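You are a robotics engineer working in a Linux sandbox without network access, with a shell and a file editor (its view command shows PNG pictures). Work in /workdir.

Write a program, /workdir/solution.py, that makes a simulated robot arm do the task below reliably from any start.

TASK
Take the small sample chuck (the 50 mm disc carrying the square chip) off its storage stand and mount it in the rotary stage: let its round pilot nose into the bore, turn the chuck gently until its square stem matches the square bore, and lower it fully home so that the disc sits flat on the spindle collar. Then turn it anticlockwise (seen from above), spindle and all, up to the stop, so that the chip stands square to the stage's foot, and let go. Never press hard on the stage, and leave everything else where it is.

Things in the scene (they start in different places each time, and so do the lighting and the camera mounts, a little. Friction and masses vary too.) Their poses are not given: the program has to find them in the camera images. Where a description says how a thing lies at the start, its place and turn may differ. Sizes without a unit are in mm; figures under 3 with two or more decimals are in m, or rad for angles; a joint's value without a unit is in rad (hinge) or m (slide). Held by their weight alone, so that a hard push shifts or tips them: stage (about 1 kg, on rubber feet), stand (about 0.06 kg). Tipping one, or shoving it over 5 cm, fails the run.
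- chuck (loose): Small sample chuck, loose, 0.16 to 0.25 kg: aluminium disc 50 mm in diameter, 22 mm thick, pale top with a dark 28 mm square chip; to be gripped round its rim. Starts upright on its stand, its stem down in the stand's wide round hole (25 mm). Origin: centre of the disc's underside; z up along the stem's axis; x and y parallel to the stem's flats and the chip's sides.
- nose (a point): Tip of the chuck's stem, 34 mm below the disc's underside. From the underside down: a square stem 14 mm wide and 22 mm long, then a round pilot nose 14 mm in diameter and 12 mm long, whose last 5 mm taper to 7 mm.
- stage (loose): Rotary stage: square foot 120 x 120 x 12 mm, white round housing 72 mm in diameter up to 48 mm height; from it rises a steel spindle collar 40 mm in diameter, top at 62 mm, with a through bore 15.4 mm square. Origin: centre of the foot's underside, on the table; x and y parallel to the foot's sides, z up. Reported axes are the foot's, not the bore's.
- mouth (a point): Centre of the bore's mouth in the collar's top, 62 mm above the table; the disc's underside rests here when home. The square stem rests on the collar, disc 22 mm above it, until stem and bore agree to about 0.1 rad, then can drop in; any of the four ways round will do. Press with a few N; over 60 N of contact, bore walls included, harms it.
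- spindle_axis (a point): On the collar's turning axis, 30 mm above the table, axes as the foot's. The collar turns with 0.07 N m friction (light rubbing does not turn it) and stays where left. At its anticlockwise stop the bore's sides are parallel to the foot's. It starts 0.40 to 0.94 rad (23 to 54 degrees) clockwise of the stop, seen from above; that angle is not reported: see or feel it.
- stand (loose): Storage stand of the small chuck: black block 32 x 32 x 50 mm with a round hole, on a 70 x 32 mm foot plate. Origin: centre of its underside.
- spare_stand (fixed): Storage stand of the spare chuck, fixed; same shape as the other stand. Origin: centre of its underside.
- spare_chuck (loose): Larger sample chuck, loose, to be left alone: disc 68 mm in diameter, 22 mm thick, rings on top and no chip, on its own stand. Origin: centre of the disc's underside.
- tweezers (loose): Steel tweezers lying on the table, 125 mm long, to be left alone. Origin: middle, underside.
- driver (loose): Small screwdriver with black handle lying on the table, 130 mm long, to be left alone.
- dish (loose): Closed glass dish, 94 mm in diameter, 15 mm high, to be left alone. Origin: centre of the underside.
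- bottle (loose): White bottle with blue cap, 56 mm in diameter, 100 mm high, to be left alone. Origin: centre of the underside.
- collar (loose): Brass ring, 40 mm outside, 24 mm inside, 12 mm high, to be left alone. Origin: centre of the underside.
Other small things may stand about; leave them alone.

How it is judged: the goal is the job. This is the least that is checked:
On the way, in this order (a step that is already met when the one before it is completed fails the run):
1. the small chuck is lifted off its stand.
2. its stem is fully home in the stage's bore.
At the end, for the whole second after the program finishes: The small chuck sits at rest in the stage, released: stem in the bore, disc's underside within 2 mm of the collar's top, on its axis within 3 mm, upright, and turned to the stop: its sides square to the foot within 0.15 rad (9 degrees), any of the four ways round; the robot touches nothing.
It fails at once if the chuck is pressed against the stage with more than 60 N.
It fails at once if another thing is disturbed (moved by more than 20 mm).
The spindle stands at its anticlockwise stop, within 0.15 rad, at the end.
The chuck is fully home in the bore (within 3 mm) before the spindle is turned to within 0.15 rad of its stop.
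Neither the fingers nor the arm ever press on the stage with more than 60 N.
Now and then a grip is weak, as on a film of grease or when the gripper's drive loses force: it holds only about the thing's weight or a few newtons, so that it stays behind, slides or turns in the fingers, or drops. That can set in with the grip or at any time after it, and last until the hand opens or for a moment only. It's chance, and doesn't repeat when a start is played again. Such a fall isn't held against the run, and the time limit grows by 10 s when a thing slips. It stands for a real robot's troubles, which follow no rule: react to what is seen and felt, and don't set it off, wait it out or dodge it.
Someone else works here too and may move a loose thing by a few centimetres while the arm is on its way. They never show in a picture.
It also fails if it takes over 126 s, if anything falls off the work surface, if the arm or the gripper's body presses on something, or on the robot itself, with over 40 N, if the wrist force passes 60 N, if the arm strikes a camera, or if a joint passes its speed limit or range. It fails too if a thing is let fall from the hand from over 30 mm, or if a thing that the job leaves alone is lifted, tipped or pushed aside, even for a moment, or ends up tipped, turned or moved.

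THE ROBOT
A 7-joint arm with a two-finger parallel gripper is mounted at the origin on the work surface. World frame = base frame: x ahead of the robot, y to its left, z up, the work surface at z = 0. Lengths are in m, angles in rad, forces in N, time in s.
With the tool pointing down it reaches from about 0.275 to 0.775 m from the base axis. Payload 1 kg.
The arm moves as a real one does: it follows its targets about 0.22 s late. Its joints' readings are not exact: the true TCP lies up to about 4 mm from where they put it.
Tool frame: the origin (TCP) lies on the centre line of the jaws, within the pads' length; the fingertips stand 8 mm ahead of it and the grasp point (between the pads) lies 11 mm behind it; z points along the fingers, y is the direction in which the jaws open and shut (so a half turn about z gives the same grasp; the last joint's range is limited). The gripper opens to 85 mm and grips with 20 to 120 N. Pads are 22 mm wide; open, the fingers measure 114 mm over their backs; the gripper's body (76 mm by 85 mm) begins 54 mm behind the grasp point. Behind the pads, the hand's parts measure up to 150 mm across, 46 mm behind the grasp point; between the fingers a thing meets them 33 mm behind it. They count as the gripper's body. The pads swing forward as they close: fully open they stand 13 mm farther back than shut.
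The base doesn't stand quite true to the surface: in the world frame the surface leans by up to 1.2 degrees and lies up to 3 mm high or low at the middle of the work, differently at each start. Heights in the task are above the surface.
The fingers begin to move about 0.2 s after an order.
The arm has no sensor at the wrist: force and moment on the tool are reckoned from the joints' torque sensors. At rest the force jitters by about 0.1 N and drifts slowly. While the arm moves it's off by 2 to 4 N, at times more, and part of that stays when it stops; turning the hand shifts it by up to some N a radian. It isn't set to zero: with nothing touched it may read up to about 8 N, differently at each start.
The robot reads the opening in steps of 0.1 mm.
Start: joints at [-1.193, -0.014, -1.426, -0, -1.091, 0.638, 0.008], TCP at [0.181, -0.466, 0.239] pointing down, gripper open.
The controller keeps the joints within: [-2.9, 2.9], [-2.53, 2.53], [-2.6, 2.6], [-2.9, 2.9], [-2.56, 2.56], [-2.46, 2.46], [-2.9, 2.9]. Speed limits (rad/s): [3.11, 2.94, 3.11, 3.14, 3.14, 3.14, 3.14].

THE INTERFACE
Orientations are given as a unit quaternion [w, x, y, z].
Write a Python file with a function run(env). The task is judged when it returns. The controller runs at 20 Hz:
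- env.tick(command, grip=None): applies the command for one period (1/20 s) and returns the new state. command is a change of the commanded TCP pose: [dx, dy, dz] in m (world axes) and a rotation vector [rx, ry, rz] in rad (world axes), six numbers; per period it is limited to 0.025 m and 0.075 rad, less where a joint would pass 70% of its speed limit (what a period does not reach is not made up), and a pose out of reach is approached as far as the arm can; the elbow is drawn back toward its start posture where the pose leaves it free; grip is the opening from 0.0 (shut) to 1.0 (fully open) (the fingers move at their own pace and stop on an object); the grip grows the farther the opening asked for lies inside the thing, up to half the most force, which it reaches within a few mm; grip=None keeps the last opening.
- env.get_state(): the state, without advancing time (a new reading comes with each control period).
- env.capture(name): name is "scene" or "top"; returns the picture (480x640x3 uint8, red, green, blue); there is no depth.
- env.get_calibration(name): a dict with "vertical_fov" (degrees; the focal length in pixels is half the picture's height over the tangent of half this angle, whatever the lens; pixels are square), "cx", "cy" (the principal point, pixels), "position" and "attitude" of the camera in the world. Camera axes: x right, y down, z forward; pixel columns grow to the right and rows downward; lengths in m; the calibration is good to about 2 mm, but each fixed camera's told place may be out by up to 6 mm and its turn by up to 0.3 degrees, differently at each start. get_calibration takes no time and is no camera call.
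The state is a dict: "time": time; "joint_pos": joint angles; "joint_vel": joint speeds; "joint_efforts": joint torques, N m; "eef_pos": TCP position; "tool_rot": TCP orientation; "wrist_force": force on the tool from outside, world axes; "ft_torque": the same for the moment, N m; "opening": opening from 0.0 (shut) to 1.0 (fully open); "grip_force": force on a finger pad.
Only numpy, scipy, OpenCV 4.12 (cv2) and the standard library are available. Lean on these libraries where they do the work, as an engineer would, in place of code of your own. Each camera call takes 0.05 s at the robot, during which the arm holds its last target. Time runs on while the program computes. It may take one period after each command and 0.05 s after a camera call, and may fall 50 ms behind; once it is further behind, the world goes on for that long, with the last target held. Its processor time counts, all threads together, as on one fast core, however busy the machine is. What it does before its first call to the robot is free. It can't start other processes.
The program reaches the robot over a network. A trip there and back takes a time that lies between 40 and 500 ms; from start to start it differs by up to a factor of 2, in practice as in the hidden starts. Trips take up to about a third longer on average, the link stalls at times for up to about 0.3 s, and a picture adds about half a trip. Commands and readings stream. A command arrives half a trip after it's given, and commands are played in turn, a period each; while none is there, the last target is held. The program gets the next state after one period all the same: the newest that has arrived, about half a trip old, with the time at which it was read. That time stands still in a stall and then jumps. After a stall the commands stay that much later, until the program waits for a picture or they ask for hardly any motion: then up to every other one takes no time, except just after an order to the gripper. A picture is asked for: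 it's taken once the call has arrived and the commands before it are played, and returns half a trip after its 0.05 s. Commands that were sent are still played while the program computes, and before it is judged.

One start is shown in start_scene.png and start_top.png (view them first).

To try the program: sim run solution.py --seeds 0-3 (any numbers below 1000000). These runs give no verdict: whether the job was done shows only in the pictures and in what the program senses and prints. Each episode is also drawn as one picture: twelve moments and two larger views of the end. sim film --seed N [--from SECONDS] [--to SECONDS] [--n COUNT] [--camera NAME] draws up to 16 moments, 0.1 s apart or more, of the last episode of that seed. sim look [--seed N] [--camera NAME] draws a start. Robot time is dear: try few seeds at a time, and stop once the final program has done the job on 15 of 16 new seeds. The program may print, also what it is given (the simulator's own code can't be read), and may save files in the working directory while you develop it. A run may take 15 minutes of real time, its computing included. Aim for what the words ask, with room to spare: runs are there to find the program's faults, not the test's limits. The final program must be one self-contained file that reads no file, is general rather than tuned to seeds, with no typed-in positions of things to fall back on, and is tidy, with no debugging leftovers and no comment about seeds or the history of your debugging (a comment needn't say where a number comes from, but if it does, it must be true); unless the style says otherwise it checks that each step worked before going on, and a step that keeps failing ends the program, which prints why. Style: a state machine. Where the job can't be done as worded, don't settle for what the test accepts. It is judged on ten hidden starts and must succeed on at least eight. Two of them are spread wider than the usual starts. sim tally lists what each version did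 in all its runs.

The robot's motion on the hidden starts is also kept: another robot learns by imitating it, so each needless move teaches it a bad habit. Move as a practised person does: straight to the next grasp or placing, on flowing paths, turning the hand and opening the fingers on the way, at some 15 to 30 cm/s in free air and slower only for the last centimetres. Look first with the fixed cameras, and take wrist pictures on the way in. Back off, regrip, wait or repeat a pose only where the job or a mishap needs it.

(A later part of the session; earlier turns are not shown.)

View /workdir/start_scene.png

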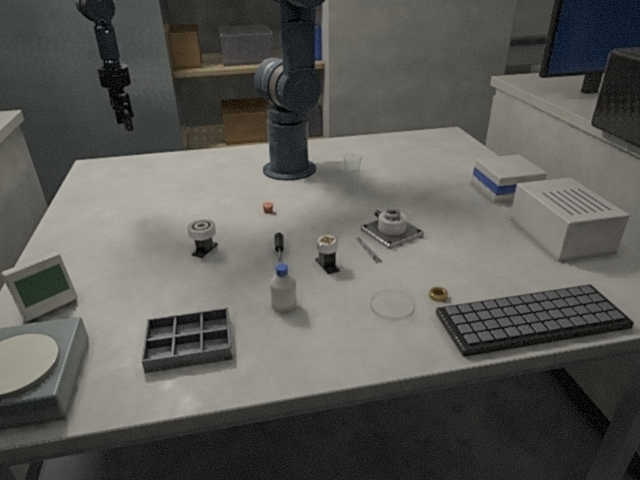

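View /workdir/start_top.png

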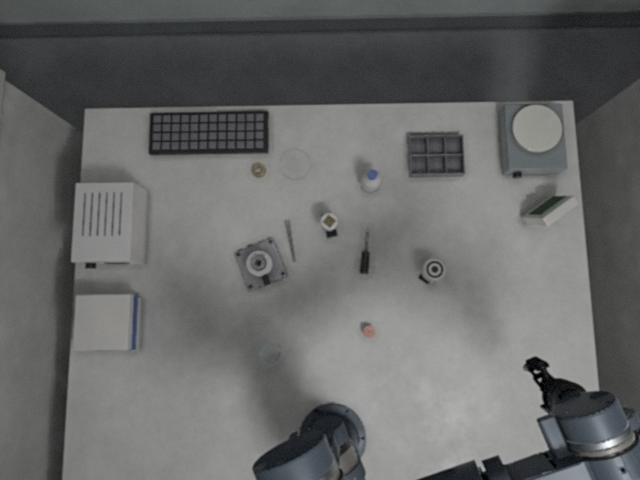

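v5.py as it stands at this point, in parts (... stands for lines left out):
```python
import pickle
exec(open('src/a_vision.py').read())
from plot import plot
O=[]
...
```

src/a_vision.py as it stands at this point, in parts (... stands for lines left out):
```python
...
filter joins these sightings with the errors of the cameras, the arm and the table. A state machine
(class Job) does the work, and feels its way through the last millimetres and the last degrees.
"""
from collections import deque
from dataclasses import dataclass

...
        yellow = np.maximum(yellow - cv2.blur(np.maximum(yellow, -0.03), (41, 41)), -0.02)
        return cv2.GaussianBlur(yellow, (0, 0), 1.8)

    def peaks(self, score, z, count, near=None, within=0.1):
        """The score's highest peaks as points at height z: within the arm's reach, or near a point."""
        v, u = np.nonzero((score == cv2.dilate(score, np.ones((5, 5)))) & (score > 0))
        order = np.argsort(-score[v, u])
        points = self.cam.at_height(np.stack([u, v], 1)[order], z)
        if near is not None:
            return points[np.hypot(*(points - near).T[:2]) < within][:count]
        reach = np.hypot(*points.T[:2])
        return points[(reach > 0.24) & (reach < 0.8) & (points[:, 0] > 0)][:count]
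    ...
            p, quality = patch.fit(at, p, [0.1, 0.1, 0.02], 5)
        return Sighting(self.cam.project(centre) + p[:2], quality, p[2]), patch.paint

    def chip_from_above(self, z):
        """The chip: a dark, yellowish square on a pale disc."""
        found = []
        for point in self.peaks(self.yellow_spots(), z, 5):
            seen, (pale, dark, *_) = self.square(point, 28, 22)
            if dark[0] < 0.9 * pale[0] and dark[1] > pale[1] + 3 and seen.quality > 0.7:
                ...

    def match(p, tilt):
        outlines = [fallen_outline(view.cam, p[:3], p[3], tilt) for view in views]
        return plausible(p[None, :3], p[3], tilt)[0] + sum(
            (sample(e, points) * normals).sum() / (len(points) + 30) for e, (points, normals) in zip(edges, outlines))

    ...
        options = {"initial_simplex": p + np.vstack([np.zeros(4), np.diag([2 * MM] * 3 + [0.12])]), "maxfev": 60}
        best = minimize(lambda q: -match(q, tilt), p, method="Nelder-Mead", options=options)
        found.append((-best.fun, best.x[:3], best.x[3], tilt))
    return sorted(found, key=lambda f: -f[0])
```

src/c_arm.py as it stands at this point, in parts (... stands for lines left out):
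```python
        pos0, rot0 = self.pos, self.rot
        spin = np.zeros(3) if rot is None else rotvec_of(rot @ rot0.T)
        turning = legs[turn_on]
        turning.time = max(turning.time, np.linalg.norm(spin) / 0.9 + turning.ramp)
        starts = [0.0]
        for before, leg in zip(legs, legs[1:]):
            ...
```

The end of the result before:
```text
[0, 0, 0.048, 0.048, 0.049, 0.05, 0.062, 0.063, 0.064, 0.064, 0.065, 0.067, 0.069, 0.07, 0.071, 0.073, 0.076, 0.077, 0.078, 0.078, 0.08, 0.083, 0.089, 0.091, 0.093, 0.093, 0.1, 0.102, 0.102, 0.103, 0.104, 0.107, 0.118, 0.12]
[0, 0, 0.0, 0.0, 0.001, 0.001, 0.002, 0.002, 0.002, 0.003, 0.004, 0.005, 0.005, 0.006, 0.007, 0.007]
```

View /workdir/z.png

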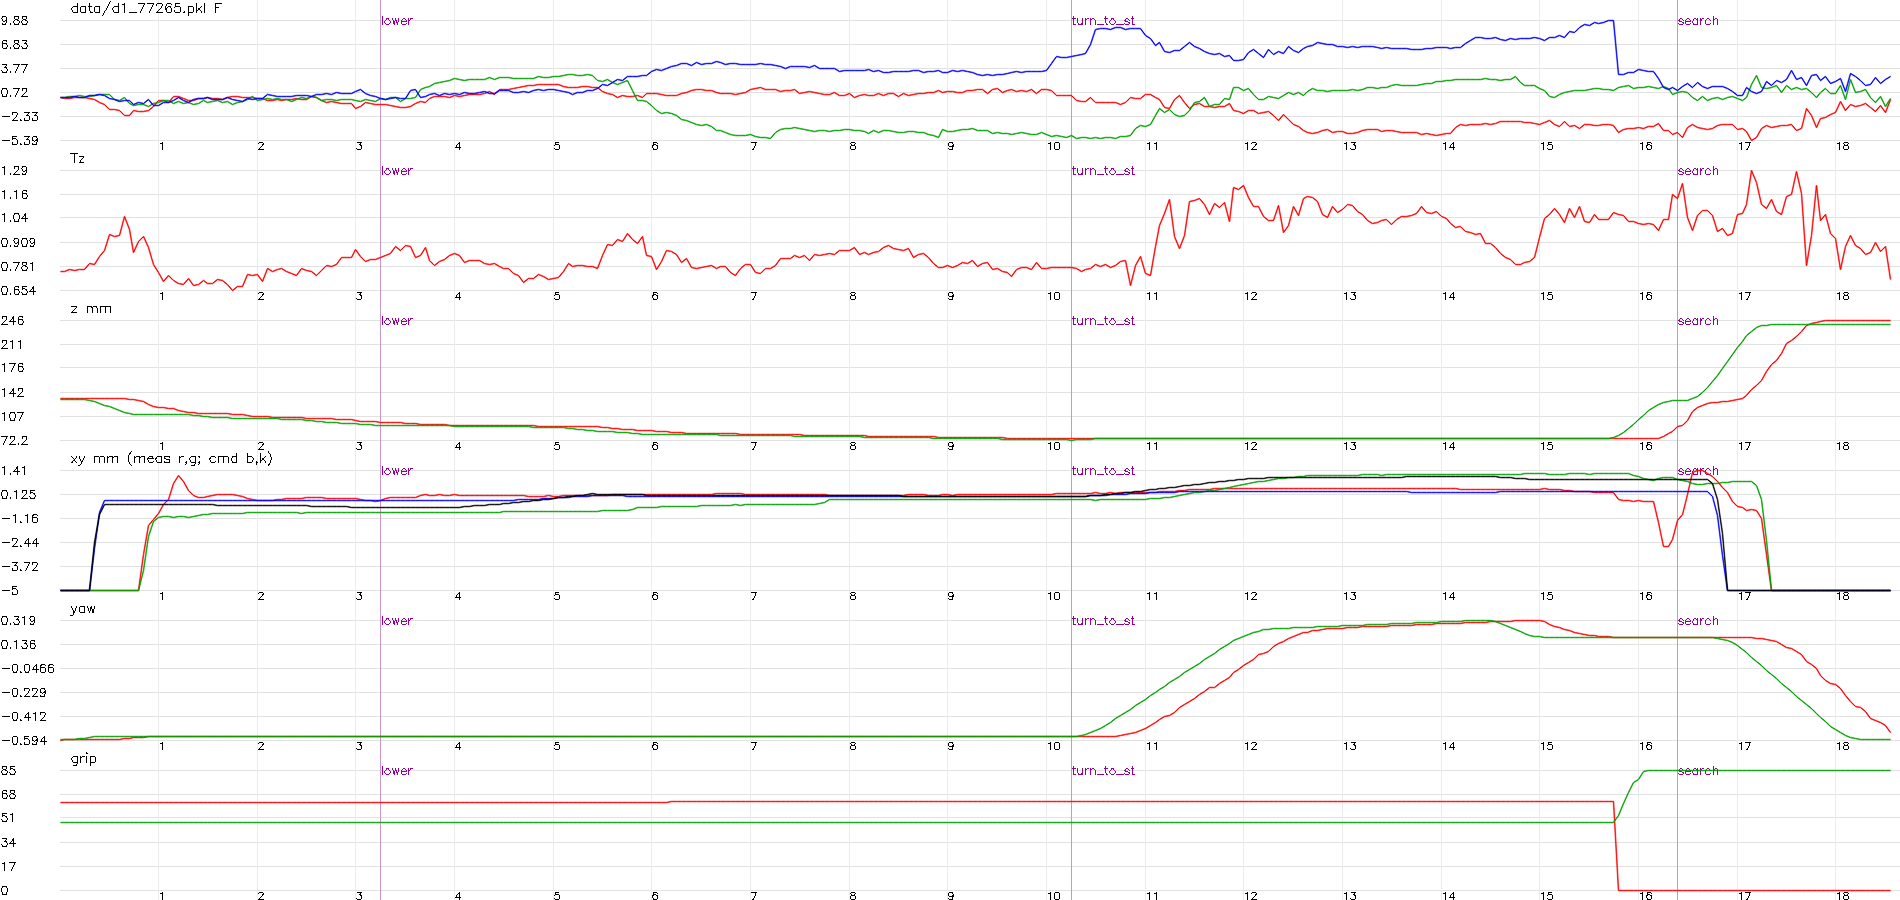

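```bash
cd /workdir; python3 - <<'E'
s=open('src/a_vision.py').read()
s=s.replace("def peaks(self, score, z, count, near=None, within=0.1):","def peaks(self, score, z, count, least=0.0, near=None):")
s=s.replace("& (score > 0))","& (score > least))").replace("< within][:count]","< 0.09][:count]")
s=s.replace('''    def chip_from_above(self, z):''','''    def chip_spots(self, z, count, near=None):
        return self.peaks(self.yellow_spots(), z, count, least=0.022, near=near)

    def chip_from_above(self, z):''').replace("self.peaks(self.yellow_spots(), z, 5)","self.chip_spots(z, 5)")
s=s.replace("    return sorted(found, key=lambda f: -f[0])","    return max(found, key=lambda f: f[0], default=(0.0, None, None, None))")
s=s.replace('''        return plausible(p[None, :3], p[3], tilt)[0] + sum(''','''        raised = abs(p[2] - table(p, dict((ON_NOSE, ON_RIM, ON_FACE))[tilt])[2])
        return plausible(p[None, :3], p[3], tilt)[0] - 5 * raised + sum(''')
open('src/a_vision.py','w').write(s)
s=open('src/c_arm.py').read()
s=s.replace("np.linalg.norm(spin) / 0.9","np.linalg.norm(spin) / 0.9")
open('src/c_arm.py','w').write(s)
E
cat > src/d_job.py <<'E'


# ---------------------------------------------------------------- the job

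GRIP = 0.48             # asked opening for a full grip on the disc
AROUND = 0.85           # opening that clears the disc
EMPTY = 0.53            # the jaws get under this only with nothing between them
FIRM = 35.0             # a pad force under this is a weak grip
GRASP_HEIGHT = 3 * MM   # of the TCP over the disc's underside
CHIP = 23 * MM          # of the chip over the disc's underside
HOVER = NOSE + 25 * MM  # here the scene camera sees the nose clear of the stage
VIEW_ANGLE = -0.6       # hand's turn from facing the scene camera; shows how the chuck sits along the pads
SPINDLE_MIDDLE = -0.67  # middle of the spindle's starting range, from its stop
STOP = PLAY + 0.012     # the chuck's turn from the foot when it has driven the spindle to the stop
SAG = 0.6 * MM          # at rest the arm reads this much above the summed commands
BLUR = {"top": 0.85, "scene": 0.72}


class GiveUp(Exception):
    pass


class Job:
    """The state machine: each state is a method that returns the next one."""

    TRIES = 6

    def __init__(self, env):
        self.env, self.arm = env, Arm(env)
        self.belief = Belief({name: Camera.from_calibration(env.get_calibration(name)) for name in BLUR})
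        self.start = self.arm.pos               # from here the arm hides nothing
        self.backdrop = {}                      # the first pictures, with no hand in the work
        self.foot = self.spindle = None         # turn of the stage's foot; turn of the bore from it
        self.chip, self.on_stage = None, False  # turn and support of the chuck while it stands free
        self.stand = None                       # place of its stand
        self.stage_pixel = self.chuck_pixel = None
        self.held_rot = None                    # the held chuck's axes in the tool frame
        self.aslant = None                      # with a fallen chuck in hand: the hand's attitude that rights it
        self.fallen = None
        self.zero = np.zeros(3)                 # the force reading with nothing touched
        self.torques = []                       # moment readings on the way down, to judge their noise
        self.turned = False                     # the hand has made the turn to the stop

    def run(self):
        state, visits = self.survey, Counter()
        while state:
            visits[state.__name__] += 1
            if visits[state.__name__] > self.TRIES:
                raise GiveUp(f"step '{state.__name__}' keeps failing")
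            self.say(state.__name__)
            state = state()

    def say(self, text):
        print(f"{self.arm.state['time']:6.1f} s  {text}")

    def mishap(self, text, state):
        self.say(text)
        return state

    # ---- looking

    def view(self, name):
        image = self.env.capture(name)
        self.arm.catch_up()
        backdrop = self.backdrop.get(name)
        self.backdrop.setdefault(name, image)
        return View(image, self.belief.camera(name), BLUR[name], backdrop)

    def look(self):
        """A scene picture with the arm at rest; the hand in it ties the camera to the arm."""
        b = self.belief
        self.arm.hold(8)
        view = self.view("scene")
        pos, rot = self.arm.measured()
        seen = view.hand(b.tcp(pos), rot, self.arm.state["opening"], LINKAGE, 4)
        dbg('hand', seen.pixel - view.cam.project(b.tcp(pos)), seen.quality, 'rest', (pos - self.arm.pos) * 1e3)
        if seen.quality > 0.6:
            b.see("scene", lambda: b.tcp(pos), seen.pixel, 0.6 if self.aslant is not None else 0.25)
        view.cam = b.camera("scene")
        return view

    def spot_stage(self, view):
        """Find the empty stage in a scene picture, and notice if it has been moved."""
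        b = self.belief
        grid = np.mgrid[-75:76:3, -70:71:2, 0:1].reshape(3, -1).T * MM @ b.lean().T
        mouth, yaw, score = view.match_screws(b.mouth() + grid, self.foot + np.arange(-6, 7) * 0.05, [0.5, 1, 1, 1])
        seen = view.stage(mouth, b.lean(), yaw, self.spindle)
        dbg('stage', seen.pixel - view.cam.project(b.mouth()), seen.quality, score, seen.angle - self.foot)
        if score < 0.3 or seen.quality < 0.25:
            return False
        if self.stage_pixel is not None and np.linalg.norm(seen.pixel - self.stage_pixel) > 0.8:
            self.say("the stage has been moved")
            b.reset("stage", view.cam.at_height(seen.pixel, b.mouth()[2])[:2])
            if abs(seen.angle - self.foot) > 0.025:
                self.foot = seen.angle
        self.stage_pixel = seen.pixel
        b.see("scene", b.mouth, seen.pixel, 0.25)
        return True

    def spot_standing_chuck(self, view):
        """Find the upright chuck in a scene picture, and notice if it has been moved."""
        b = self.belief
        rot, level = b.lean() @ rot_z(self.chip), b.chuck()[2]
        for top in view.chip_spots(level + CHIP, 3, near=b.chuck()):
            seen, (_, under, rim, *_) = view.standing_chuck(top - CHIP * UP, rot, COLLAR if self.on_stage else STAND)
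            dbg('chuck', seen.pixel - view.cam.project(b.chuck()), seen.quality, seen.angle, under[0], rim[0])
            if seen.quality > 0.4 and (self.on_stage or under[0] < 0.7 * rim[0]):
                break
        else:
            return False
        if self.chuck_pixel is not None and np.linalg.norm(seen.pixel - self.chuck_pixel) > 0.8:
            self.say("the chuck has been moved")
            b["chuck"][:2] = view.cam.at_height(seen.pixel, level)[:2]
            b.loosen("chuck", [0.05, 0.05, 0])
            if abs(seen.angle) > 0.2:
                self.chip += seen.angle
        self.chuck_pixel = seen.pixel
        b.see("scene", b.chuck, seen.pixel, 0.2)
        return True

    def place_chuck(self, top, chip, height, spread):
        """Start afresh with the chip as seen from above, the chuck about `height` over the table."""
        b = self.belief
        b.reset("chuck", [*top.cam.at_height(chip.pixel, height + CHIP)[:2], height], [0.05, 0.05, spread])
        b.see("top", lambda: b.chuck(CHIP), chip.pixel, 0.15)
        self.chip, self.chuck_pixel = chip.angle, None

    def spot_held_chuck(self, view, search):
        """Find the chuck in the hand, and notice if it has slid or tilted."""
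        b, (pos, rot) = self.belief, self.arm.measured()
        hand = draw_hand(view.cam, b.tcp(pos), rot, self.arm.state["opening"])
        origin, axes = b.held(pos, rot), rot @ self.held_rot
        seen = view.held_chuck(origin, axes, hand, search)
        miss = seen.pixel - view.cam.project(origin)
        dbg('heldseen', miss, seen.quality)
        if self.aslant is not None or np.abs(miss).max() > 1.4:
            b.loosen("held", np.array([3, 0, 15]) * MM)
            tilted = view.held_chuck(origin, axes, hand, search, hinge=rot[:, 1])
            dbg('tilted', tilted.pixel - view.cam.project(origin), tilted.quality, tilted.angle)
            if abs(tilted.angle) > 0.15:
                self.say("the chuck has tilted in the fingers")
                seen, self.held_rot = tilted, turn([0, tilted.angle, 0]) @ self.held_rot
        b.see("scene", lambda: b.held(pos, rot), seen.pixel, 0.25)

    # ---- poses

    def facing(self, point):
        return heading(self.belief.camera("scene").pos - point)

    def hand_rot(self, yaw):
        return self.belief.lean() @ rot_z(yaw) @ DOWNWARD

    def grasp_rot(self):
        """The grasp from which the stem meets the bore with the hand near VIEW_ANGLE."""
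        b = self.belief
        facing = self.facing(b.chuck())
        if self.on_stage:
            return self.hand_rot(facing + VIEW_ANGLE / 2)
        off = wrap(self.facing(b.mouth()) + VIEW_ANGLE - (self.foot + self.spindle - self.chip) - facing)
        return self.hand_rot(facing + off - np.clip(off, -0.15, 0.15))

    def chuck_yaw(self, rot):
        return heading((rot @ self.held_rot)[:, 0])

    def from_foot(self, rot):
        """The held chuck's turn from the stage's foot, in the quarter round the spindle's travel."""
        return wrap(self.chuck_yaw(rot) - self.foot + 0.5) - 0.5

    def over_bore(self, height):
        """The arm's pose with the held chuck upright at `height` over the mouth, lined up with the bore."""
        b = self.belief
        if self.aslant is not None:
            yaw = self.chuck_yaw(self.aslant)
        else:
            yaw = self.chuck_yaw(self.hand_rot(self.facing(b.mouth()) + VIEW_ANGLE))
            yaw += wrap(self.foot + self.spindle - yaw)
        rot = b.lean() @ rot_z(yaw) @ self.held_rot.T
        return b.reading(b.mouth() + height * b.lean()[:, 2] - rot @ b["held"]), rot

    def offset(self, pose=None):
        """The held chuck's origin from the mouth, along the table's axes."""
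        b = self.belief
        return (b.held(*(pose or self.arm.measured())) - b.mouth()) @ b.lean()

    # ---- feeling

    def force(self):
        return self.arm.mean("wrist_force", 2) - self.zero

    def emptied(self):
        return self.lost if self.arm.state["opening"] < EMPTY else None

    def weak(self):
        return self.arm.mean("grip_force") < FIRM

    def blocked(self):
        old, new = self.arm.recent[-6], self.arm.recent[-1]
        return (self.force()[2] > 3.5 and new["time"] - old["time"] > 0.15
                and old["eef_pos"][2] - new["eef_pos"][2] < 0.2 * MM)

    def nudge(self, down=0.0, spin=0.0, give=2.0):
        """One period of motion along and about the bore's axis, giving way to sideways forces over `give`."""
        arm, axis, force = self.arm, self.belief.lean()[:, 2], self.force()
        excess = np.hypot(*force[:2]) - give - 0.3 * abs(force[2])
        aside = cap(force * [1, 1, 0], np.clip(excess * 0.6 * MM, 0, 1.5 * MM))
        rot = turn(axis * spin * DT) @ arm.rot
        arm.step(arm.pos + (aside - down * axis) * DT + (arm.rot - rot) @ self.belief["held"], rot)
        if spin == 0:
            self.torques.append(arm.mean("ft_torque")[2])

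    def sink_speed(self):
        """How fast the target may go down.

        The arm presses with about 7 N for each mm that its target lies beyond it, and its readings come
        late. So the target leads the reading by only a little where the chuck may land on something.
        """
        height = self.offset()[2]
        floor = height - (1.5 if self.force()[2] > 4 else 7) * MM
        for landing, lead in ((NOSE, 3 * MM), (SHOULDER, 1.4 * MM), (0.5 * MM, 1.2 * MM)):
            if height > landing - 1.3 * MM or landing < SHOULDER:
                floor = max(floor, min(height, landing + 1.3 * MM) - lead)
        target = self.offset((self.arm.pos, self.arm.rot))[2] + SAG
        return np.clip((target - floor) / 0.2, 0, 15 * MM)

    def close(self, origin, axes):
        """Shut the jaws on the chuck, easing upward because the pads swing down as they bite."""
        b, arm = self.belief, self.arm
        for tick in range(35):
            if arm.state["grip_force"] > FIRM or self.emptied():
                break
            if arm.state["grip_force"] == 0:
                self.zero = arm.mean("wrist_force")
            rise = 0.25 * MM if 4 <= tick < 14 else 0
            arm.step(arm.pos + rise * UP, arm.rot, max(AROUND - 0.05 * tick, GRIP))
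        pos, rot = arm.measured()
        b.reset("held", 0)
        b.observe(lambda: ((b.held(pos, rot) - origin()) @ rot)[::2], 0, 0.5 * MM)
        b.observe(lambda: b["held"][1], 0, 0.3 * MM)
        self.held_rot = rot.T @ axes
        dbg('held', b['held'] * 1e3, 'table', b['table'] * [1e3, 57, 57], 'alpha', heading(rot[:, 0]) - self.facing(pos))
        return arm.state["grip_force"] > FIRM and arm.state["opening"] < 0.64 and not self.emptied()

    def open_and_rise(self):
        self.arm.hold(6, AROUND)
        self.arm.move([Leg(55 * MM * UP, 0.15, least=0.8)])
        self.aslant = None

    # ---- the states of an untroubled run

    def survey(self):
        b, arm = self.belief, self.arm
        top = self.view("top")
        chip, stage = top.chip_from_above(STAND_TOP + CHIP), top.stage_from_above(MOUTH)
        if not (chip and stage):
            return self.mishap("the chuck or the stage is not to be seen", self.survey)
        mouth, yaw = stage
        bore, _ = top.square(mouth, 15.4, 15)
        stage = top.stage(top.cam.at_height(bore.pixel, MOUTH), np.eye(3), yaw, bore.angle - yaw)
        self.foot = stage.angle
        self.spindle = SPINDLE_MIDDLE + np.clip(wrap(bore.angle - stage.angle - SPINDLE_MIDDLE), -0.25, 0.25)
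        b.reset("stage", top.cam.at_height(stage.pixel, MOUTH)[:2])
        b.see("top", b.mouth, (stage.pixel + bore.pixel) / 2, 0.2)
        self.place_chuck(top, chip, STAND_TOP, 0.2 * MM)
        side = np.sign((top.cam.pos - arm.pos) @ arm.rot[:, 1])
        finger = box(22, 22, -100, -10) + side * np.array([0, 57 * MM, 0])
        hand = top.hand(arm.pos, arm.rot, arm.state["opening"], finger, 4)
        dbg('tophand', hand.pixel - top.cam.project(arm.pos), hand.quality, 'spindle', self.spindle, 'foot', self.foot, 'chip', self.chip, 'at', b['chuck'][:2], b['stage'])
        if hand.quality > 0.5:
            b.see("top", lambda: b.tcp(arm.pos), hand.pixel, 0.5)
        scene = self.view("scene")
        self.spot_stage(scene)
        self.spot_standing_chuck(scene)
        return self.approach

    def approach(self):
        b, arm = self.belief, self.arm
        way = b.reading(b.chuck(DISC + 28 * MM)) - arm.pos
        legs = [Leg(way * [1, 1, 0], 0.28), Leg(way * UP, 0.2, overlap=0.85, least=0.8)]
        arm.move(legs, self.grasp_rot(), grip=1.0)
        if not self.on_stage:
            self.stand = b.chuck()
        if not self.spot_standing_chuck(self.look()):
            return self.mishap("the chuck is not where it was", self.search)
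        return self.grasp

    def grasp(self):
        b, arm = self.belief, self.arm
        way = b.reading(b.chuck(GRASP_HEIGHT)) - arm.pos
        aside = np.hypot(*way[:2]) > 8 * MM
        legs = [Leg(way * [1, 1, 0], 0.15, least=0.3), Leg(way * UP, 0.09, overlap=0.15 if aside else 0.3, least=0.8)]
        arm.move(legs, self.grasp_rot(), grip=AROUND)
        if not self.close(b.chuck, b.lean() @ rot_z(self.chip)):
            return self.mishap("no firm grip", self.let_go)
        if self.on_stage:
            return self.lower
        self.stand = b.chuck()
        return self.carry

    def carry(self):
        arm = self.arm
        pos, rot = self.over_bore(HOVER)
        rise = (max(pos[2], arm.pos[2]) + 25 * MM - arm.pos[2]) * self.belief.lean()[:, 2]
        way = pos - arm.pos - rise
        legs = [Leg(rise, 0.2, least=0.9), Leg(way * [1, 1, 0], 0.28, overlap=0.45),
                Leg(way * UP, 0.15, overlap=0.65, least=0.8)]
        return arm.move(legs, rot, turn_on=1, watch=self.emptied) or self.aim

    def aim(self):
        view = self.look()
        if self.emptied():
            return self.lost
        self.spot_held_chuck(view, 6)
        if not self.spot_stage(view):
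            return self.mishap("the stage is not to be seen", self.aim)
        dbg('held', self.belief['held'] * 1e3, 'table', self.belief['table'] * [1e3, 57, 57])
        return self.enter

    def enter(self):
        """Let the nose into the bore."""
        arm = self.arm
        pos, rot = self.over_bore(NOSE + 4 * MM)
        way = pos - arm.pos
        arm.move([Leg(way * [1, 1, 0], 0.1, least=0.3), Leg(way * UP, 0.05, overlap=0.3)], rot)
        self.zero = arm.mean("wrist_force", 5)
        stuck = 0
        for _ in range(300):
            height, force = self.offset()[2], self.force()
            if self.emptied():
                return self.lost
            if height > NOSE + 3 * MM and force[2] < 4:
                self.zero = arm.mean("wrist_force", 5)
            if height < NOSE - 7 * MM:
                pose = arm.measured()
                dbg('inbore', self.offset() * 1e3, force)
                self.belief.observe(lambda: self.offset(pose)[:2], 0, 0.8 * MM)
                self.on_stage = True
                return self.lower
            stuck = stuck + 1 if self.blocked() else 0
            on_taper = np.hypot(*force[:2]) > 0.35 * force[2]
            if stuck > (50 if on_taper else 12):
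                break
            self.nudge(self.sink_speed(), give=1.0)
        dbg('blocked', self.offset() * 1e3, self.force())
        return self.mishap("the nose has missed the bore", self.check_hold)

    def lower(self):
        """Lower the chuck until it rests on its square stem or is home."""
        stuck, dragged, height = 0, 0.0, self.offset()[2]
        for _ in range(300):
            before, height, push = height, self.offset()[2], self.force()[2]
            stuck = stuck + 1 if self.blocked() else 0
            dragged += (before - height) * (push > 4)
            if stuck == 1: dbg('blocked', self.offset() * 1e3, self.force())
            if self.emptied() or self.weak() and (push > 1.5 or height < 2 * MM):
                return self.mishap("the grip has gone weak", self.check_hold)
            if self.aslant is not None and (stuck or height < SHOULDER - 2 * MM):
                return self.check_hold
            if stuck and abs(height - SHOULDER) < 3.5 * MM:
                return self.match
            if (stuck and height < 2 * MM and push > 5) or (stuck > 8 and height < 3.5 * MM):
                return self.turn_to_stop
            fingers_low = height + self.belief["held"][2] < -3 * MM
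            if stuck > 30 or dragged > 5 * MM or height < -3 * MM or fingers_low:
                break
            self.nudge(self.sink_speed(), give=2.0 if height > SHOULDER - 2 * MM else 3.0)
        return self.mishap("the chuck does not come home as it should", self.check_hold)

    def match(self):
        """Turn the lightly pressed stem to and fro, in widening sweeps, until it drops in."""
        arm, level = self.arm, self.offset()[2]
        turned = lambda rot: SPINDLE_MIDDLE + wrap(self.from_foot(rot) - SPINDLE_MIDDLE)
        way = np.copysign(1, SPINDLE_MIDDLE - self.spindle)
        if abs(self.spindle - turned(arm.rot)) > 0.1:
            way = np.sign(self.spindle - turned(arm.rot))
        for reach in (0.15, -0.15, 0.3, -0.3, 0.7, -0.7):
            target = np.clip(self.spindle + way * reach, -1.0, -0.34)
            while abs(rest := target - turned(arm.rot)) > 0.005:
                if self.weak():
                    return self.mishap("the grip has gone weak", self.check_hold)
                if self.offset()[2] < level - 1.5 * MM:
                    dbg('matched', turned(arm.measured()[1]) - self.spindle)
                    return self.lower
                resting = self.force()[2] > 2.5
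                self.nudge(self.sink_speed(), np.sign(rest) * (0.15 if resting else 0.03), give=0.5)
        return self.mishap("the stem does not match the bore", self.let_go)

    def turn_to_stop(self):
        """Turn briskly to just short of the stop, feel for it, take back the stem's play and let go."""
        arm = self.arm
        wander = np.std(np.subtract(self.torques[10:], self.torques[:-10])) if len(self.torques) > 40 else 0.06
        clear = max(0.09, 2.5 * wander)                     # a change of moment that is no noise
        farthest = STOP + (0.09 if clear < 0.15 else 0.033)
        unload = arm.measured()[0][2] + 0.3 * MM - SAG - arm.pos[2]
        speed, free, met, forward = 0.0, -np.inf, None, True
        while forward or speed < 0:
            if self.weak():
                return self.mishap("the grip has gone weak", self.let_go)
            asked, reached = self.from_foot(arm.rot), self.from_foot(arm.measured()[1])
            if met is None and reached > STOP - 0.035:
                torque = arm.mean("ft_torque")[2]
                free = max(free, torque)
                if free - torque > clear:
                    met = reached - clear / STOP_STIFFNESS
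            forward = forward and met is None and asked < farthest
            if forward:
                speed = min(speed + 1.2 * DT, 0.5, max(0.03, np.sqrt(max(1.6 * (STOP - 0.028 - asked), 0))))
            else:
                rest = asked - ((STOP if met is None else met) - STOP)
                speed = -min(0.3, 6 * rest + 0.02) if rest > 0.002 else 0.0
            lift = np.clip(unload, 0, 0.3 * MM)
            unload -= lift
            self.nudge(-lift / DT, speed, give=4.0)
        dbg('stop', met, 'wander', wander)
        self.turned = True
        self.open_and_rise()
        if met is None or not -0.03 < met - STOP < 0.05:
            return self.mishap("the stop was not felt clearly where it should be", self.search)
        return self.verify

    def verify(self):
        """Check from the side that the chuck has stayed home."""
        view, b = self.look(), self.belief
        seen, _ = view.standing_chuck(b.mouth(), b.lean() @ rot_z(self.foot), COLLAR)
        miss = seen.pixel - view.cam.project(b.mouth())
        dbg('final', miss, seen.quality, seen.angle)
        if seen.quality < 0.5 or np.linalg.norm(miss) > 1.5:
            return self.mishap("the chuck does not look home", self.search)
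        return self.done

    def done(self):
        return None

    # ---- the states after a mishap

    def check_hold(self):
        """See where the chuck really is; go on, leave it in the bore for a new grip, or lift it for a new try."""
        b, arm = self.belief, self.arm
        pose, expected = arm.measured(), self.offset()[2]
        view = self.look()
        if self.emptied():
            return self.lost
        self.spot_held_chuck(view, 10.5)
        height = self.offset()[2]
        slid = abs(height - expected) > 2.5 * MM
        dbg('check', self.offset() * 1e3)
        if height < NOSE - 7 * MM:
            if slid or self.weak() or self.aslant is not None or self.force()[2] > 7 or height < 4 * MM:
                return self.let_go
            self.zero[2] = arm.mean("wrist_force")[2]
            return self.lower
        if not slid and abs(height - NOSE) < 5 * MM:        # the nose stands on the collar
            b.loosen("stage", 2 * MM)
            b.observe(lambda: self.offset(pose)[2], NOSE, 0.5 * MM)
        self.on_stage = False
        arm.move([Leg((HOVER - height) * UP, 0.1, least=0.9)])
        return self.aim

    def let_go(self):
        self.open_and_rise()
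        return self.search if self.on_stage else self.lost

    def lost(self):
        """The hand is empty: most often the chuck has stayed on its stand."""
        b, arm = self.belief, self.arm
        self.aslant = None
        rise = b.reading(self.stand)[2] + DISC + 28 * MM - arm.pos[2]
        arm.move([Leg(max(rise, 0.0) * UP, 0.2, least=0.2)], grip=1.0)
        if self.fallen is None and not self.on_stage:
            self.chuck_pixel = None
            view = self.view("scene")
            spots = view.chip_spots(b.chuck(CHIP)[2], 3, near=b.chuck())
            if any(np.linalg.norm(spot - b.chuck(CHIP)) < 15 * MM for spot in spots):
                return self.approach
        return self.search

    def search(self):
        """Clear the top camera's view and find out where the chuck is and how it stands or lies."""
        b, arm = self.belief, self.arm
        way = self.start - arm.pos
        if self.on_stage:
            way[:2] = cap(way[:2], 0.33)
        legs = [Leg(way * UP, 0.2), Leg(way * [1, 1, 0], 0.28, overlap=0.6)]
        arm.move(legs, self.hand_rot(heading(arm.pos + way)), turn_on=1, grip=1.0)
        top, scene = self.view("top"), self.view("scene")
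        chip = top.chip_from_above(MOUTH)
        dbg('chip', chip)
        if chip and chip.quality > 0.85:
            self.on_stage = np.hypot(*(top.cam.at_height(chip.pixel, b.mouth()[2] + 34 * MM) - b.mouth())[:2]) < 15 * MM
            if self.on_stage:
                self.place_chuck(top, chip, MOUTH + SHOULDER / 2, 0.02)
            else:
                self.place_chuck(top, chip, STAND_TOP, 0.2 * MM)
            if self.spot_standing_chuck(scene):
                dbg('found', b['chuck'] * 1e3, wrap(self.chip - self.foot))
                return self.resume
        if self.on_stage:
            self.on_stage = False
            return self.search
        self.spot_stage(scene)
        score, *self.fallen = find_fallen([top, scene], b.over_table, [(b.mouth(), 45 * MM), (self.stand, 25 * MM)])
        dbg('fallen', score, self.fallen)
        if score < 0.4:
            raise GiveUp("the chuck is nowhere to be seen")
        self.clutter = [(view.cam, view.clutter()) for view in (top, scene)]
        return self.pick_up

    def resume(self):
        """The chuck stands upright: either the job is done, or it needs a new grip."""
        b = self.belief
        self.fallen = None
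        if self.on_stage:
            b.loosen("stage", 1 * MM)
            b.observe(lambda: (b.chuck() - b.mouth())[:2], 0, 0.6 * MM)
            if self.turned and b["chuck"][2] < MOUTH + 5 * MM and abs(wrap(self.chip - self.foot)) < 0.06:
                return self.done
        self.turned = False
        return self.approach

    def crowding(self, pos, rot, middle):
        """How much of the open hand at this pose lies on something in both pictures."""
        body, linkage, tip, pad = hand_shapes(AROUND)
        finger = np.vstack(linkage + tip + pad)
        points = np.vstack([*body, finger, finger * [1, -1, 1]]) @ rot.T + pos
        points = np.vstack([points - back * rot[:, 2] for back in (0, 15 * MM, 30 * MM)])
        points = points[(points[:, 2] < 0.11) & (np.linalg.norm(points - middle, axis=1) > 32 * MM)]
        return np.prod([sample(mask, cam.project(points)) for cam, mask in self.clutter], 0).sum()

    def righting(self, pos, azimuth, lean, tilt):
        """The grasp, either way round, and the hand's attitude over the stage that suit the wrist best."""
        mouth, plans = self.belief.mouth(), []
        for swing in (-1.2, -0.8, 0.8, 1.2):
            upright = self.facing(mouth) + swing
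            aslant = tumbled(upright, lean - tilt) @ DOWNWARD
            reach = np.hypot(*(mouth - 0.3 * aslant[:, 2])[:2])
            for flip in (0, np.pi):
                first = wrap(azimuth + flip - heading(pos), 2 * np.pi)
                last = first + wrap(upright - azimuth, 2 * np.pi) + heading(pos) - heading(mouth)
                cost = max(abs(first), abs(last), 1.5) + 8 * max(0.42 - reach, 0)
                plans.append((cost, tumbled(azimuth, lean) @ DOWNWARD @ rot_z(flip), aslant @ rot_z(flip)))
        return min(plans, key=lambda plan: plan[0])[1:]

    def pick_up(self):
        """Take the fallen chuck across its rim, to stand it in the bore; from its face, turn it over first."""
        b, arm = self.belief, self.arm
        middle, azimuth, tilt = self.fallen
        on_face = tilt == ON_FACE[0]
        tcp = lambda az, lean: middle + tumbled(az, lean)[:, 2] * (5 if on_face else -5) * MM
        crowding = lambda az, lean: self.crowding(tcp(az, lean), tumbled(az, lean) @ DOWNWARD, middle)
        if on_face:
            radial = lambda az: abs(np.cos(az - heading(middle)))
            azimuth = min(np.arange(12) * np.pi / 6, key=lambda az: crowding(az, 0.7) + crowding(az, -0.87) + 3 * radial(az))
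            lean, rot = 0.7, tumbled(azimuth, 0.7) @ DOWNWARD @ rot_z(np.pi * (np.cos(azimuth - heading(middle)) < 0))
        else:
            lean = min(tilt - np.array([0.85, 1.0, 1.15]), key=lambda a: crowding(azimuth, a))
            rot, aslant = self.righting(middle, azimuth, lean, tilt)
        dbg('crowding', crowding(azimuth, lean), azimuth, lean)
        inward = 65 * MM * rot[:, 2]
        way = b.reading(tcp(azimuth, lean)) - inward - arm.pos
        legs = [Leg(way * [1, 1, 0], 0.28), Leg(way * UP, 0.2, overlap=0.4), Leg(inward * 0.7, 0.1, overlap=0.35)]
        arm.move(legs, rot, grip=0.92)
        self.zero = arm.mean("wrist_force", 5)
        if arm.move([Leg(inward * 0.3, 0.012)], watch=lambda: np.linalg.norm(self.force()) > 9):
            arm.move([Leg(-inward, 0.1)])
            return self.mishap("the fingers have met something", self.search)
        axes = tumbled(azimuth, tilt)
        if not self.close(lambda: middle - axes[:, 2] * DISC / 2, axes):
            return self.mishap("no firm grip", self.let_go)
        b.loosen("held", np.array([2, 0, 2]) * MM)
        if on_face:
            return self.turn_over
        self.aslant = aslant
        return self.carry

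    def turn_over(self):
        """Roll the chuck from its face onto its rim."""
        b, arm = self.belief, self.arm
        middle, azimuth, _ = self.fallen
        rot = turn(-QUARTER * rot_z(azimuth)[:, 1]) @ arm.rot
        held = b["held"] + self.held_rot[:, 2] * DISC / 2
        way = b.reading(b.over_table(middle, ON_RIM[1] + 2 * MM) - rot @ held) - arm.pos
        legs = [Leg(35 * MM * UP, 0.1), Leg(way * [1, 1, 0], 0.1, overlap=0.2), Leg((way[2] - 35 * MM) * UP, 0.04, overlap=0.3)]
        arm.move(legs, rot, turn_on=1)
        arm.hold(6)
        return self.let_go


def run(env):
    try:
        Job(env).run()
    except GiveUp as reason:
        print(f"Giving up: {reason}.")
E
sed -i 's/^from collections import deque/from collections import Counter, deque/' src/a_vision.py
sed -i 's/^SAG = /STOP_STIFFNESS = 7.0    # N m per rad, as felt at the wrist\nSAG = /; s/^        self.fallen = None$/        self.fallen = None/' src/d_job.py
./go.sh d2 20-22 xdrop.py
```

```text
seed 20: ran (87.71 s, 2.97 s of it while the program computed)
  peaks (forces smoothed over 0.04 s; joint_speed as a share of its limit): {'wrist_N': 27.98, 'joint_speed': 0.36}; upsets: ['stage was moved 26 mm at 8.9 s']
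  printed:
    name d2_08975
       0.0 s  survey
              tophand [3.95 0.43] 0.881 spindle -0.761 foot 6.055 chip 0.351 at [ 0.63 -0.33] [0.48 0.26]
              stage [-0.67  2.67] 0.710 0.700 -0.000
              chuck [-0.86 -1.7 ] 0.952 0.021 30.647 112.323
       0.9 s  approach
              hand [-0.41  0.77] 0.897 rest [ 0.27 -0.44  1.25]
              chuck [-0.16 -0.02] 0.952 0.040 32.670 123.424
       4.4 s  grasp
              held [-0.53 -0.    4.67] table [ 0.5   0.25 -0.95] alpha 0.056
       6.3 s  carry
              dropped at 37
       9.2 s  lost
       9.9 s  search
              chip None
              stage [ 2.67 -4.26] 0.634 0.700 0.004
      14.4 s  the stage has been moved
              fallen 0.637 [array([0.53, 0.08, 0.03]), np.float64(1.6759848121832979), 1.016]
      14.4 s  pick_up
              crowding 10.666138 1.676 -0.134
              held [ 6.56 -0.   -1.85] table [ 0.5   0.25 -0.95] alpha -1.176
      22.7 s  carry
      27.3 s  aim
              hand [1.36 0.2 ] 0.748 rest [0. 0. 0.]
              heldseen [0.7  0.68] 0.817
              tilted [0.56 0.72] 0.838 0.031
              stage [0.54 0.04] 0.630 0.700 0.010
              held [ 8.84  0.01 -2.5 ] table [ 0.66  0.24 -0.9 ]
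      28.4 s  enter
              inbore [ 0.83  0.5  26.86] [ 1.91 -3.54 -0.6 ]
      32.1 s  lower
              blocked [ 0.06 -0.18 23.74] [ 3.95 -0.42  7.91]
      32.9 s  check_hold
              hand [-0.14  0.59] 0.738 rest [-0.17  1.98  2.33]
              heldseen [ 1.11 11.47] 0.589
              tilted [ 0.41 11.95] 0.659 -0.223
      33.8 s  the chuck has tilted in the fingers
              check [  0.61   2.9  -11.02]
      33.8 s  let_go
      35.0 s  search
              chip Sighting(pixel=array([217.71, 271.66]), quality=np.float64(0.9504506770950476), angle=np.float64(0.5274445402637356))
              chuck [0.12 3.47] 0.740 0.059 50.122 111.520
              found [461.81 280.74  62.39] 0.756
      39.0 s  resume
      39.0 s  approach
              hand [-0.5   0.25] 0.913 rest [0.49 1.37 1.21]
              chuck [0.1  0.17] 0.752 0.024 50.673 119.123
      42.0 s  grasp
              held [-0.13 -0.    4.89] table [ 1.47  0.15 -0.87] alpha -0.301
      43.9 s  lower
              blocked [0.64 0.92 0.73] [-3.4  -2.12  9.51]
      43.9 s  the grip has gone weak
      43.9 s  check_hold
              hand [-0.32  0.04] 0.931 rest [ 0.93  0.96 -0.67]
              heldseen [-0.03 -0.09] 0.585
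              check [0.37 0.65 0.81]
      44.8 s  let_go
      45.9 s  search
              chip Sighting(pixel=array([217.46, 271.35]), quality=np.float64(0.9474893617169403), angle=np.float64(0.5279197218378816))
              chuck [0.26 3.23] 0.771 -0.083 47.866 113.075
              found [463.31 282.17  63.13] 0.756
      49.1 s  resume
      49.1 s  approach
              hand [ 0.03 -0.01] 0.912 rest [ 0.08 -0.05  0.3 ]
              chuck [0.33 0.12] 0.785 0.007 49.722 121.297
      52.0 s  grasp
              held [0.04 0.   3.73] table [ 1.46  0.17 -0.86] alpha -0.301
      53.9 s  lower
              blocked [0.13 0.15 0.94] [-3.35 -3.02 10.49]
      53.9 s  the grip has gone weak
      53.9 s  check_hold
              hand [-0.19 -0.03] 0.930 rest [-0.08  0.06 -1.82]
              heldseen [ 0.07 -0.06] 0.565
              check [0.02 0.13 0.95]
      54.8 s  let_go
      55.9 s  search
              chip Sighting(pixel=array([217.43, 271.34]), quality=np.float64(0.9440877220955544), angle=np.float64(0.5264377480405098))
              chuck [0.41 3.26] 0.773 -0.016 47.979 112.253
              found [463.34 282.49  63.  ] 0.755
      59.0 s  resume
      59.0 s  approach
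              hand [0.03 0.03] 0.918 rest [ 0.38 -0.76  0.21]
              chuck [0.4  0.09] 0.774 0.042 50.009 120.788
      61.9 s  grasp
              held [-0.09  0.    3.63] table [ 1.42  0.16 -0.87] alpha -0.301
      63.8 s  lower
              blocked [-0.12 -0.11  0.86] [-2.85 -2.87 15.06]
      63.8 s  the grip has gone weak
      63.8 s  check_hold
              hand [-0.15  0.  ] 0.931 rest [-0.14 -0.2  -1.84]
              heldseen [ 0.1  -0.02] 0.592
              check [-0.14 -0.06  0.88]
      64.6 s  let_go
      65.8 s  search
              chip Sighting(pixel=array([217.36, 271.31]), quality=np.float64(0.943177663642472), angle=np.float64(0.5303008733046588))
              chuck [0.56 3.27] 0.774 0.001 48.924 112.010
              found [463.45 282.95  62.96] 0.759
      69.0 s  resume
      69.0 s  approach
              hand [-0.02  0.03] 0.918 rest [ 0.22 -0.56  0.13]
              chuck [0.4  0.09] 0.775 0.031 51.119 120.331
      72.0 s  grasp
              held [-0.13  0.    3.54] table [ 1.39  0.16 -0.87] alpha -0.301
      73.8 s  lower
              blocked [-0.16 -0.13  0.81] [-2.89 -2.85 12.04]
      73.8 s  the grip has gone weak
      73.8 s  check_hold
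              hand [-0.12 -0.01] 0.933 rest [-0.15 -0.28 -1.95]
              heldseen [ 0.23 -0.03] 0.604
              check [-0.16  0.02  0.8 ]
      74.8 s  let_go
      76.0 s  search
              chip Sighting(pixel=array([217.24, 271.19]), quality=np.float64(0.9506471095394189), angle=np.float64(0.5236114032989695))
              chuck [0.26 3.32] 0.769 -0.399 48.727 111.830
              found [463.53 283.07  62.87] 0.752
      79.1 s  resume
      79.1 s  approach
              hand [-0.03  0.05] 0.919 rest [ 0.14 -1.22  0.04]
              chuck [0.3  0.11] 0.779 0.023 50.901 119.575
      82.1 s  grasp
              held [-0.62 -0.    3.52] table [ 1.35  0.14 -0.88] alpha -0.302
      84.0 s  lower
              blocked [-0.3  -0.38  0.67] [-1.81 -0.64 12.69]
      84.0 s  the grip has gone weak
      84.0 s  check_hold
              hand [-0.13  0.01] 0.930 rest [ 0.1  -0.74 -1.93]
              heldseen [ 0.36 -0.02] 0.578
              check [-0.25 -0.1   0.66]
      84.9 s  let_go
    Giving up: step 'search' keeps failing.
seed 21: ran (108.27 s, 2.54 s of it while the program computed)
  peaks (forces smoothed over 0.04 s; joint_speed as a share of its limit): {'wrist_N': 26.76, 'joint_speed': 0.37}
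  printed:
    name d2_98465
       0.0 s  survey
              tophand [-1.67 -1.44] 0.901 spindle -0.830 foot 0.168 chip 1.014 at [ 0.64 -0.1 ] [0.45 0.19]
              stage [-2.08 -2.2 ] 0.787 0.654 -0.012
              chuck [-1.35 -1.9 ] 0.775 -0.006 64.365 108.207
       1.2 s  approach
              hand [-0.06  0.4 ] 0.835 rest [ 0.27 -0.37  0.85]
              chuck [ 0.64 -0.34] 0.768 0.014 65.986 111.233
       5.4 s  grasp
              held [-0.66 -0.    4.74] table [1.85 0.06 0.06] alpha -0.563
       7.5 s  carry
              dropped at 24
       9.8 s  lost
      10.8 s  search
              chip None
              stage [-0.13 -0.11] 0.736 0.650 -0.019
              fallen 0.515 [array([0.52, 0.09, 0.03]), np.float64(2.1549132950772423), 1.5707963267948966]
      15.6 s  pick_up
              crowding 4.553711 2.155 0.571
              held [ 8.43 -0.    1.48] table [1.88 0.04 0.08] alpha -0.687
      24.1 s  carry
      28.5 s  aim
              hand [1.47 0.21] 0.807 rest [0.55 0.17 0.39]
              heldseen [1.04 1.28] 0.830
              tilted [1.   1.31] 0.816 -0.046
              stage [-0.1 -0.1] 0.772 0.645 -0.014
              held [12.26  0.02  0.92] table [ 1.77 -0.    0.13]
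      29.7 s  enter
              inbore [-0.24 -0.7  26.75] [-0.52  0.27  0.72]
      33.3 s  lower
              blocked [ 0.07 -0.07 22.77] [-0.25  2.23  6.61]
      34.2 s  check_hold
              hand [0.95 0.33] 0.769 rest [ 0.1  -0.28  1.55]
              heldseen [-0.85  0.3 ] 0.837
              tilted [-1.12  0.37] 0.814 -0.092
              check [ 0.31 -2.32 21.95]
      35.3 s  let_go
      36.5 s  search
              chip Sighting(pixel=array([250.81, 288.27]), quality=np.float64(0.9412402597741596), angle=np.float64(0.45132769107730913))
              chuck [-0.63 -3.41] 0.474 -0.132 55.184 117.292
              found [445.08 185.19  83.46] 0.283
      41.0 s  resume
      41.0 s  approach
              hand [ 0.09 -0.01] 0.927 rest [0.04 0.13 1.25]
              chuck [-0.09  0.19] 0.536 -0.120 51.024 117.833
      44.0 s  grasp
              held [-0.51 -0.    4.4 ] table [1.92 0.02 0.19] alpha -0.301
      46.0 s  lower
              blocked [-0.08 -0.03 21.16] [-3.66 -2.61  9.49]
      46.0 s  the grip has gone weak
      46.0 s  check_hold
              hand [0.12 0.28] 0.936 rest [ 0.05 -0.71 -1.11]
              heldseen [ 0.75 -0.08] 0.791
              check [ 0.09  0.76 21.13]
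      47.2 s  let_go
      48.4 s  search
              chip Sighting(pixel=array([250.84, 288.23]), quality=np.float64(0.9383746772772945), angle=np.float64(0.4550126867716482))
              chuck [-0.47 -3.34] 0.475 -0.097 53.540 117.573
              found [444.78 184.61  83.22] 0.287
      51.9 s  resume
      51.9 s  approach
              hand [-0.16  0.04] 0.924 rest [-1.31 -1.55 -2.54]
              chuck [-0.16  0.21] 0.533 -0.146 48.183 118.171
      54.8 s  grasp
              held [0.06 0.   0.72] table [ 2.04 -0.05  0.2 ] alpha -0.299
      56.9 s  lower
      56.9 s  the grip has gone weak
      56.9 s  check_hold
              hand [0.02 0.19] 0.931 rest [0. 0. 0.]
              heldseen [ 0.44 -0.35] 0.793
              check [-1.01 -0.82 21.27]
      58.0 s  lower
      73.1 s  the chuck does not come home as it should
      73.1 s  check_hold
              hand [-0.03  0.16] 0.932 rest [0.19 0.06 2.01]
              heldseen [ 0.34 -0.16] 0.818
              check [-0.82 -0.53 21.36]
      74.2 s  lower
      89.3 s  the chuck does not come home as it should
      89.3 s  check_hold
              hand [-0.05  0.13] 0.932 rest [0.19 0.06 2.  ]
              heldseen [ 0.28 -0.12] 0.821
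              check [-0.82 -0.39 21.4 ]
      90.4 s  lower
     105.5 s  the chuck does not come home as it should
     105.5 s  check_hold
              hand [-0.05  0.11] 0.931 rest [0.19 0.06 2.01]
              heldseen [ 0.2  -0.07] 0.817
              check [-0.82 -0.3  21.42]
    Giving up: step 'lower' keeps failing.
seed 22: ran (90.55 s, 2.97 s of it while the program computed)
  peaks (forces smoothed over 0.04 s; joint_speed as a share of its limit): {'wrist_N': 25.79, 'joint_speed': 0.6}
  printed:
    name d2_95402
       0.0 s  survey
              tophand [1.98 1.81] 0.874 spindle -0.849 foot 5.829 chip -0.184 at [0.59 0.11] [0.56 0.32]
              stage [ 0.07 -0.58] 0.640 0.679 -0.005
              chuck [ 0.63 -0.65] 0.869 0.003 65.737 129.015
       1.1 s  approach
              hand [0.18 0.07] 0.921 rest [ 0.24 -0.3   1.08]
              chuck [ 0.08 -0.04] 0.888 -0.001 65.059 130.072
       5.5 s  grasp
              held [-0.49  0.    4.76] table [ 0.78  0.06 -0.08] alpha 0.198
       7.5 s  carry
              dropped at 36
       9.9 s  aim
              hand [ 0.32 -0.52] 0.858 rest [ 0.28 -0.3   1.05]
      11.0 s  lost
      11.8 s  search
              chip None
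              stage [-0.14  0.04] 0.639 0.677 -0.005
              fallen 0.658 [array([0.4 , 0.22, 0.03]), np.float64(1.8423434184045582), 1.016]
      17.1 s  pick_up
              crowding 0.0 1.842 0.166
              held [-7.78  0.    3.06] table [ 0.48  0.05 -0.18] alpha 2.189
      26.3 s  carry
      29.6 s  aim
              hand [-0.16 -0.17] 0.892 rest [ 0.29 -0.61  1.18]
              heldseen [-0.95  0.36] 0.754
              tilted [-1.01  0.35] 0.743 0.002
              stage [-0.23 -0.03] 0.598 0.679 -0.005
              held [-11.16   0.02   2.39] table [ 0.55  0.06 -0.17]
      30.6 s  enter
              inbore [-0.19  0.48 26.37] [-3.04  3.59  2.04]
      33.9 s  lower
              blocked [-0.3   0.28 21.52] [0.42 1.11 3.69]
      35.5 s  check_hold
              hand [-0.05  0.02] 0.903 rest [ 0.57 -0.22  1.62]
              heldseen [-0.15  0.23] 0.716
              tilted [-0.34  0.07] 0.712 -0.037
              check [-0.42  0.73 20.52]
      36.5 s  let_go
      37.7 s  search
              chip Sighting(pixel=array([209.55, 239.25]), quality=np.float64(0.9110617323844304), angle=np.float64(1.1226055755538409))
              chuck [-1.11 -3.47] 0.506 0.012 78.195 124.088
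              found [561.68 322.76  82.68] 0.006
      41.0 s  resume
      41.0 s  approach
              hand [-0.19  0.21] 0.915 rest [ 0.05 -0.65  1.02]
              chuck [ 0.3  -0.03] 0.518 0.139 78.381 125.069
      43.8 s  grasp
              held [-0.48  0.    4.45] table [ 0.5   0.04 -0.16] alpha -0.300
      45.8 s  lower
              blocked [ 0.27  0.26 20.75] [-2.6  -0.22  6.19]
      45.8 s  the grip has gone weak
      45.8 s  check_hold
              hand [-0.11  0.39] 0.940 rest [ 0.3  -0.27 -1.05]
              heldseen [ 1.09 -0.2 ] 0.807
              check [ 0.59  1.38 20.98]
      46.8 s  let_go
      48.0 s  search
              chip Sighting(pixel=array([209.64, 239.3 ]), quality=np.float64(0.9110731912040352), angle=np.float64(1.1572030631163592))
              chuck [-0.6  -3.43] 0.486 0.051 78.622 123.984
              found [560.9  323.    82.48] 0.041
      51.1 s  resume
      51.1 s  approach
              hand [-0.45 -0.02] 0.916 rest [-0.04 -0.4   0.88]
              chuck [ 0.49 -0.26] 0.503 0.094 81.673 124.565
      54.0 s  grasp
              held [-0.13  0.    3.87] table [ 0.37 -0.05 -0.14] alpha -0.300
      56.0 s  lower
              blocked [ 0.13  0.14 20.81] [-4.11 -4.27  8.46]
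      56.0 s  the grip has gone weak
      56.0 s  check_hold
              hand [-0.17  0.2 ] 0.935 rest [ 0.14 -0.02 -1.62]
              heldseen [ 0.81 -0.23] 0.810
              check [ 0.23  0.83 21.07]
      57.0 s  let_go
      58.2 s  search
              chip Sighting(pixel=array([209.64, 239.32]), quality=np.float64(0.9061367133416381), angle=np.float64(1.1593272693887806))
              chuck [-0.74 -3.34] 0.505 0.035 78.717 123.966
              found [560.43 323.26  82.26] 0.043
      61.4 s  resume
      61.4 s  approach
              hand [-0.2  0.1] 0.918 rest [ 0.24 -0.62  0.47]
              chuck [ 0.45 -0.37] 0.505 0.081 83.313 124.739
      64.2 s  grasp
              held [ 0.03 -0.    3.97] table [ 0.27 -0.12 -0.13] alpha -0.300
      66.2 s  lower
              blocked [ 0.12  0.12 20.73] [-4.13 -3.56  6.76]
      66.2 s  the grip has gone weak
      66.2 s  check_hold
              hand [-0.18  0.17] 0.938 rest [ 0.13  0.17 -1.51]
              heldseen [ 0.65 -0.22] 0.788
              check [ 0.18  0.65 20.98]
      67.3 s  let_go
      68.4 s  search
              chip Sighting(pixel=array([209.54, 239.29]), quality=np.float64(0.9069816313639995), angle=np.float64(1.189712764519366))
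              chuck [-0.98 -3.48] 0.497 -0.011 81.499 122.766
              found [560.02 323.4   82.7 ] 0.073
      71.7 s  resume
      71.7 s  approach
              hand [-0.25  0.09] 0.911 rest [ 0.25 -1.09  0.66]
              chuck [ 0.35 -0.27] 0.502 0.032 86.529 123.073
      74.4 s  grasp
              held [-0.25 -0.    3.67] table [ 0.2  -0.18 -0.12] alpha -0.300
      76.5 s  lower
              blocked [-0.04 -0.04 21.04] [-0.68 -0.53  6.73]
      76.5 s  the grip has gone weak
      76.5 s  check_hold
              hand [-0.17  0.14] 0.937 rest [ 0.2  -0.16 -1.83]
              heldseen [ 0.52 -0.16] 0.774
              check [-0.01  0.37 21.19]
      77.5 s  let_go
      78.7 s  search
              chip Sighting(pixel=array([209.61, 239.31]), quality=np.float64(0.9064071595770797), angle=np.float64(1.1627758083143533))
              chuck [-0.88 -3.39] 0.503 0.020 78.989 123.153
              found [559.74 323.48  82.44] 0.046
      81.9 s  resume
      81.9 s  approach
              hand [-0.31  0.11] 0.914 rest [ 0.24 -0.97  0.82]
              chuck [ 0.38 -0.32] 0.507 0.071 83.967 123.627
      84.7 s  grasp
              held [-0.39  0.    3.9 ] table [ 0.16 -0.22 -0.12] alpha -0.300
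      86.7 s  lower
              blocked [-0.02 -0.01 20.84] [-0.52 -0.41  4.07]
      86.7 s  the grip has gone weak
      86.7 s  check_hold
              hand [-0.16  0.1 ] 0.938 rest [ 0.32 -0.23 -1.64]
              heldseen [ 0.51 -0.26] 0.774
              check [-0.05  0.37 21.09]
      87.7 s  let_go
    Giving up: step 'search' keeps failing.
3 run
```

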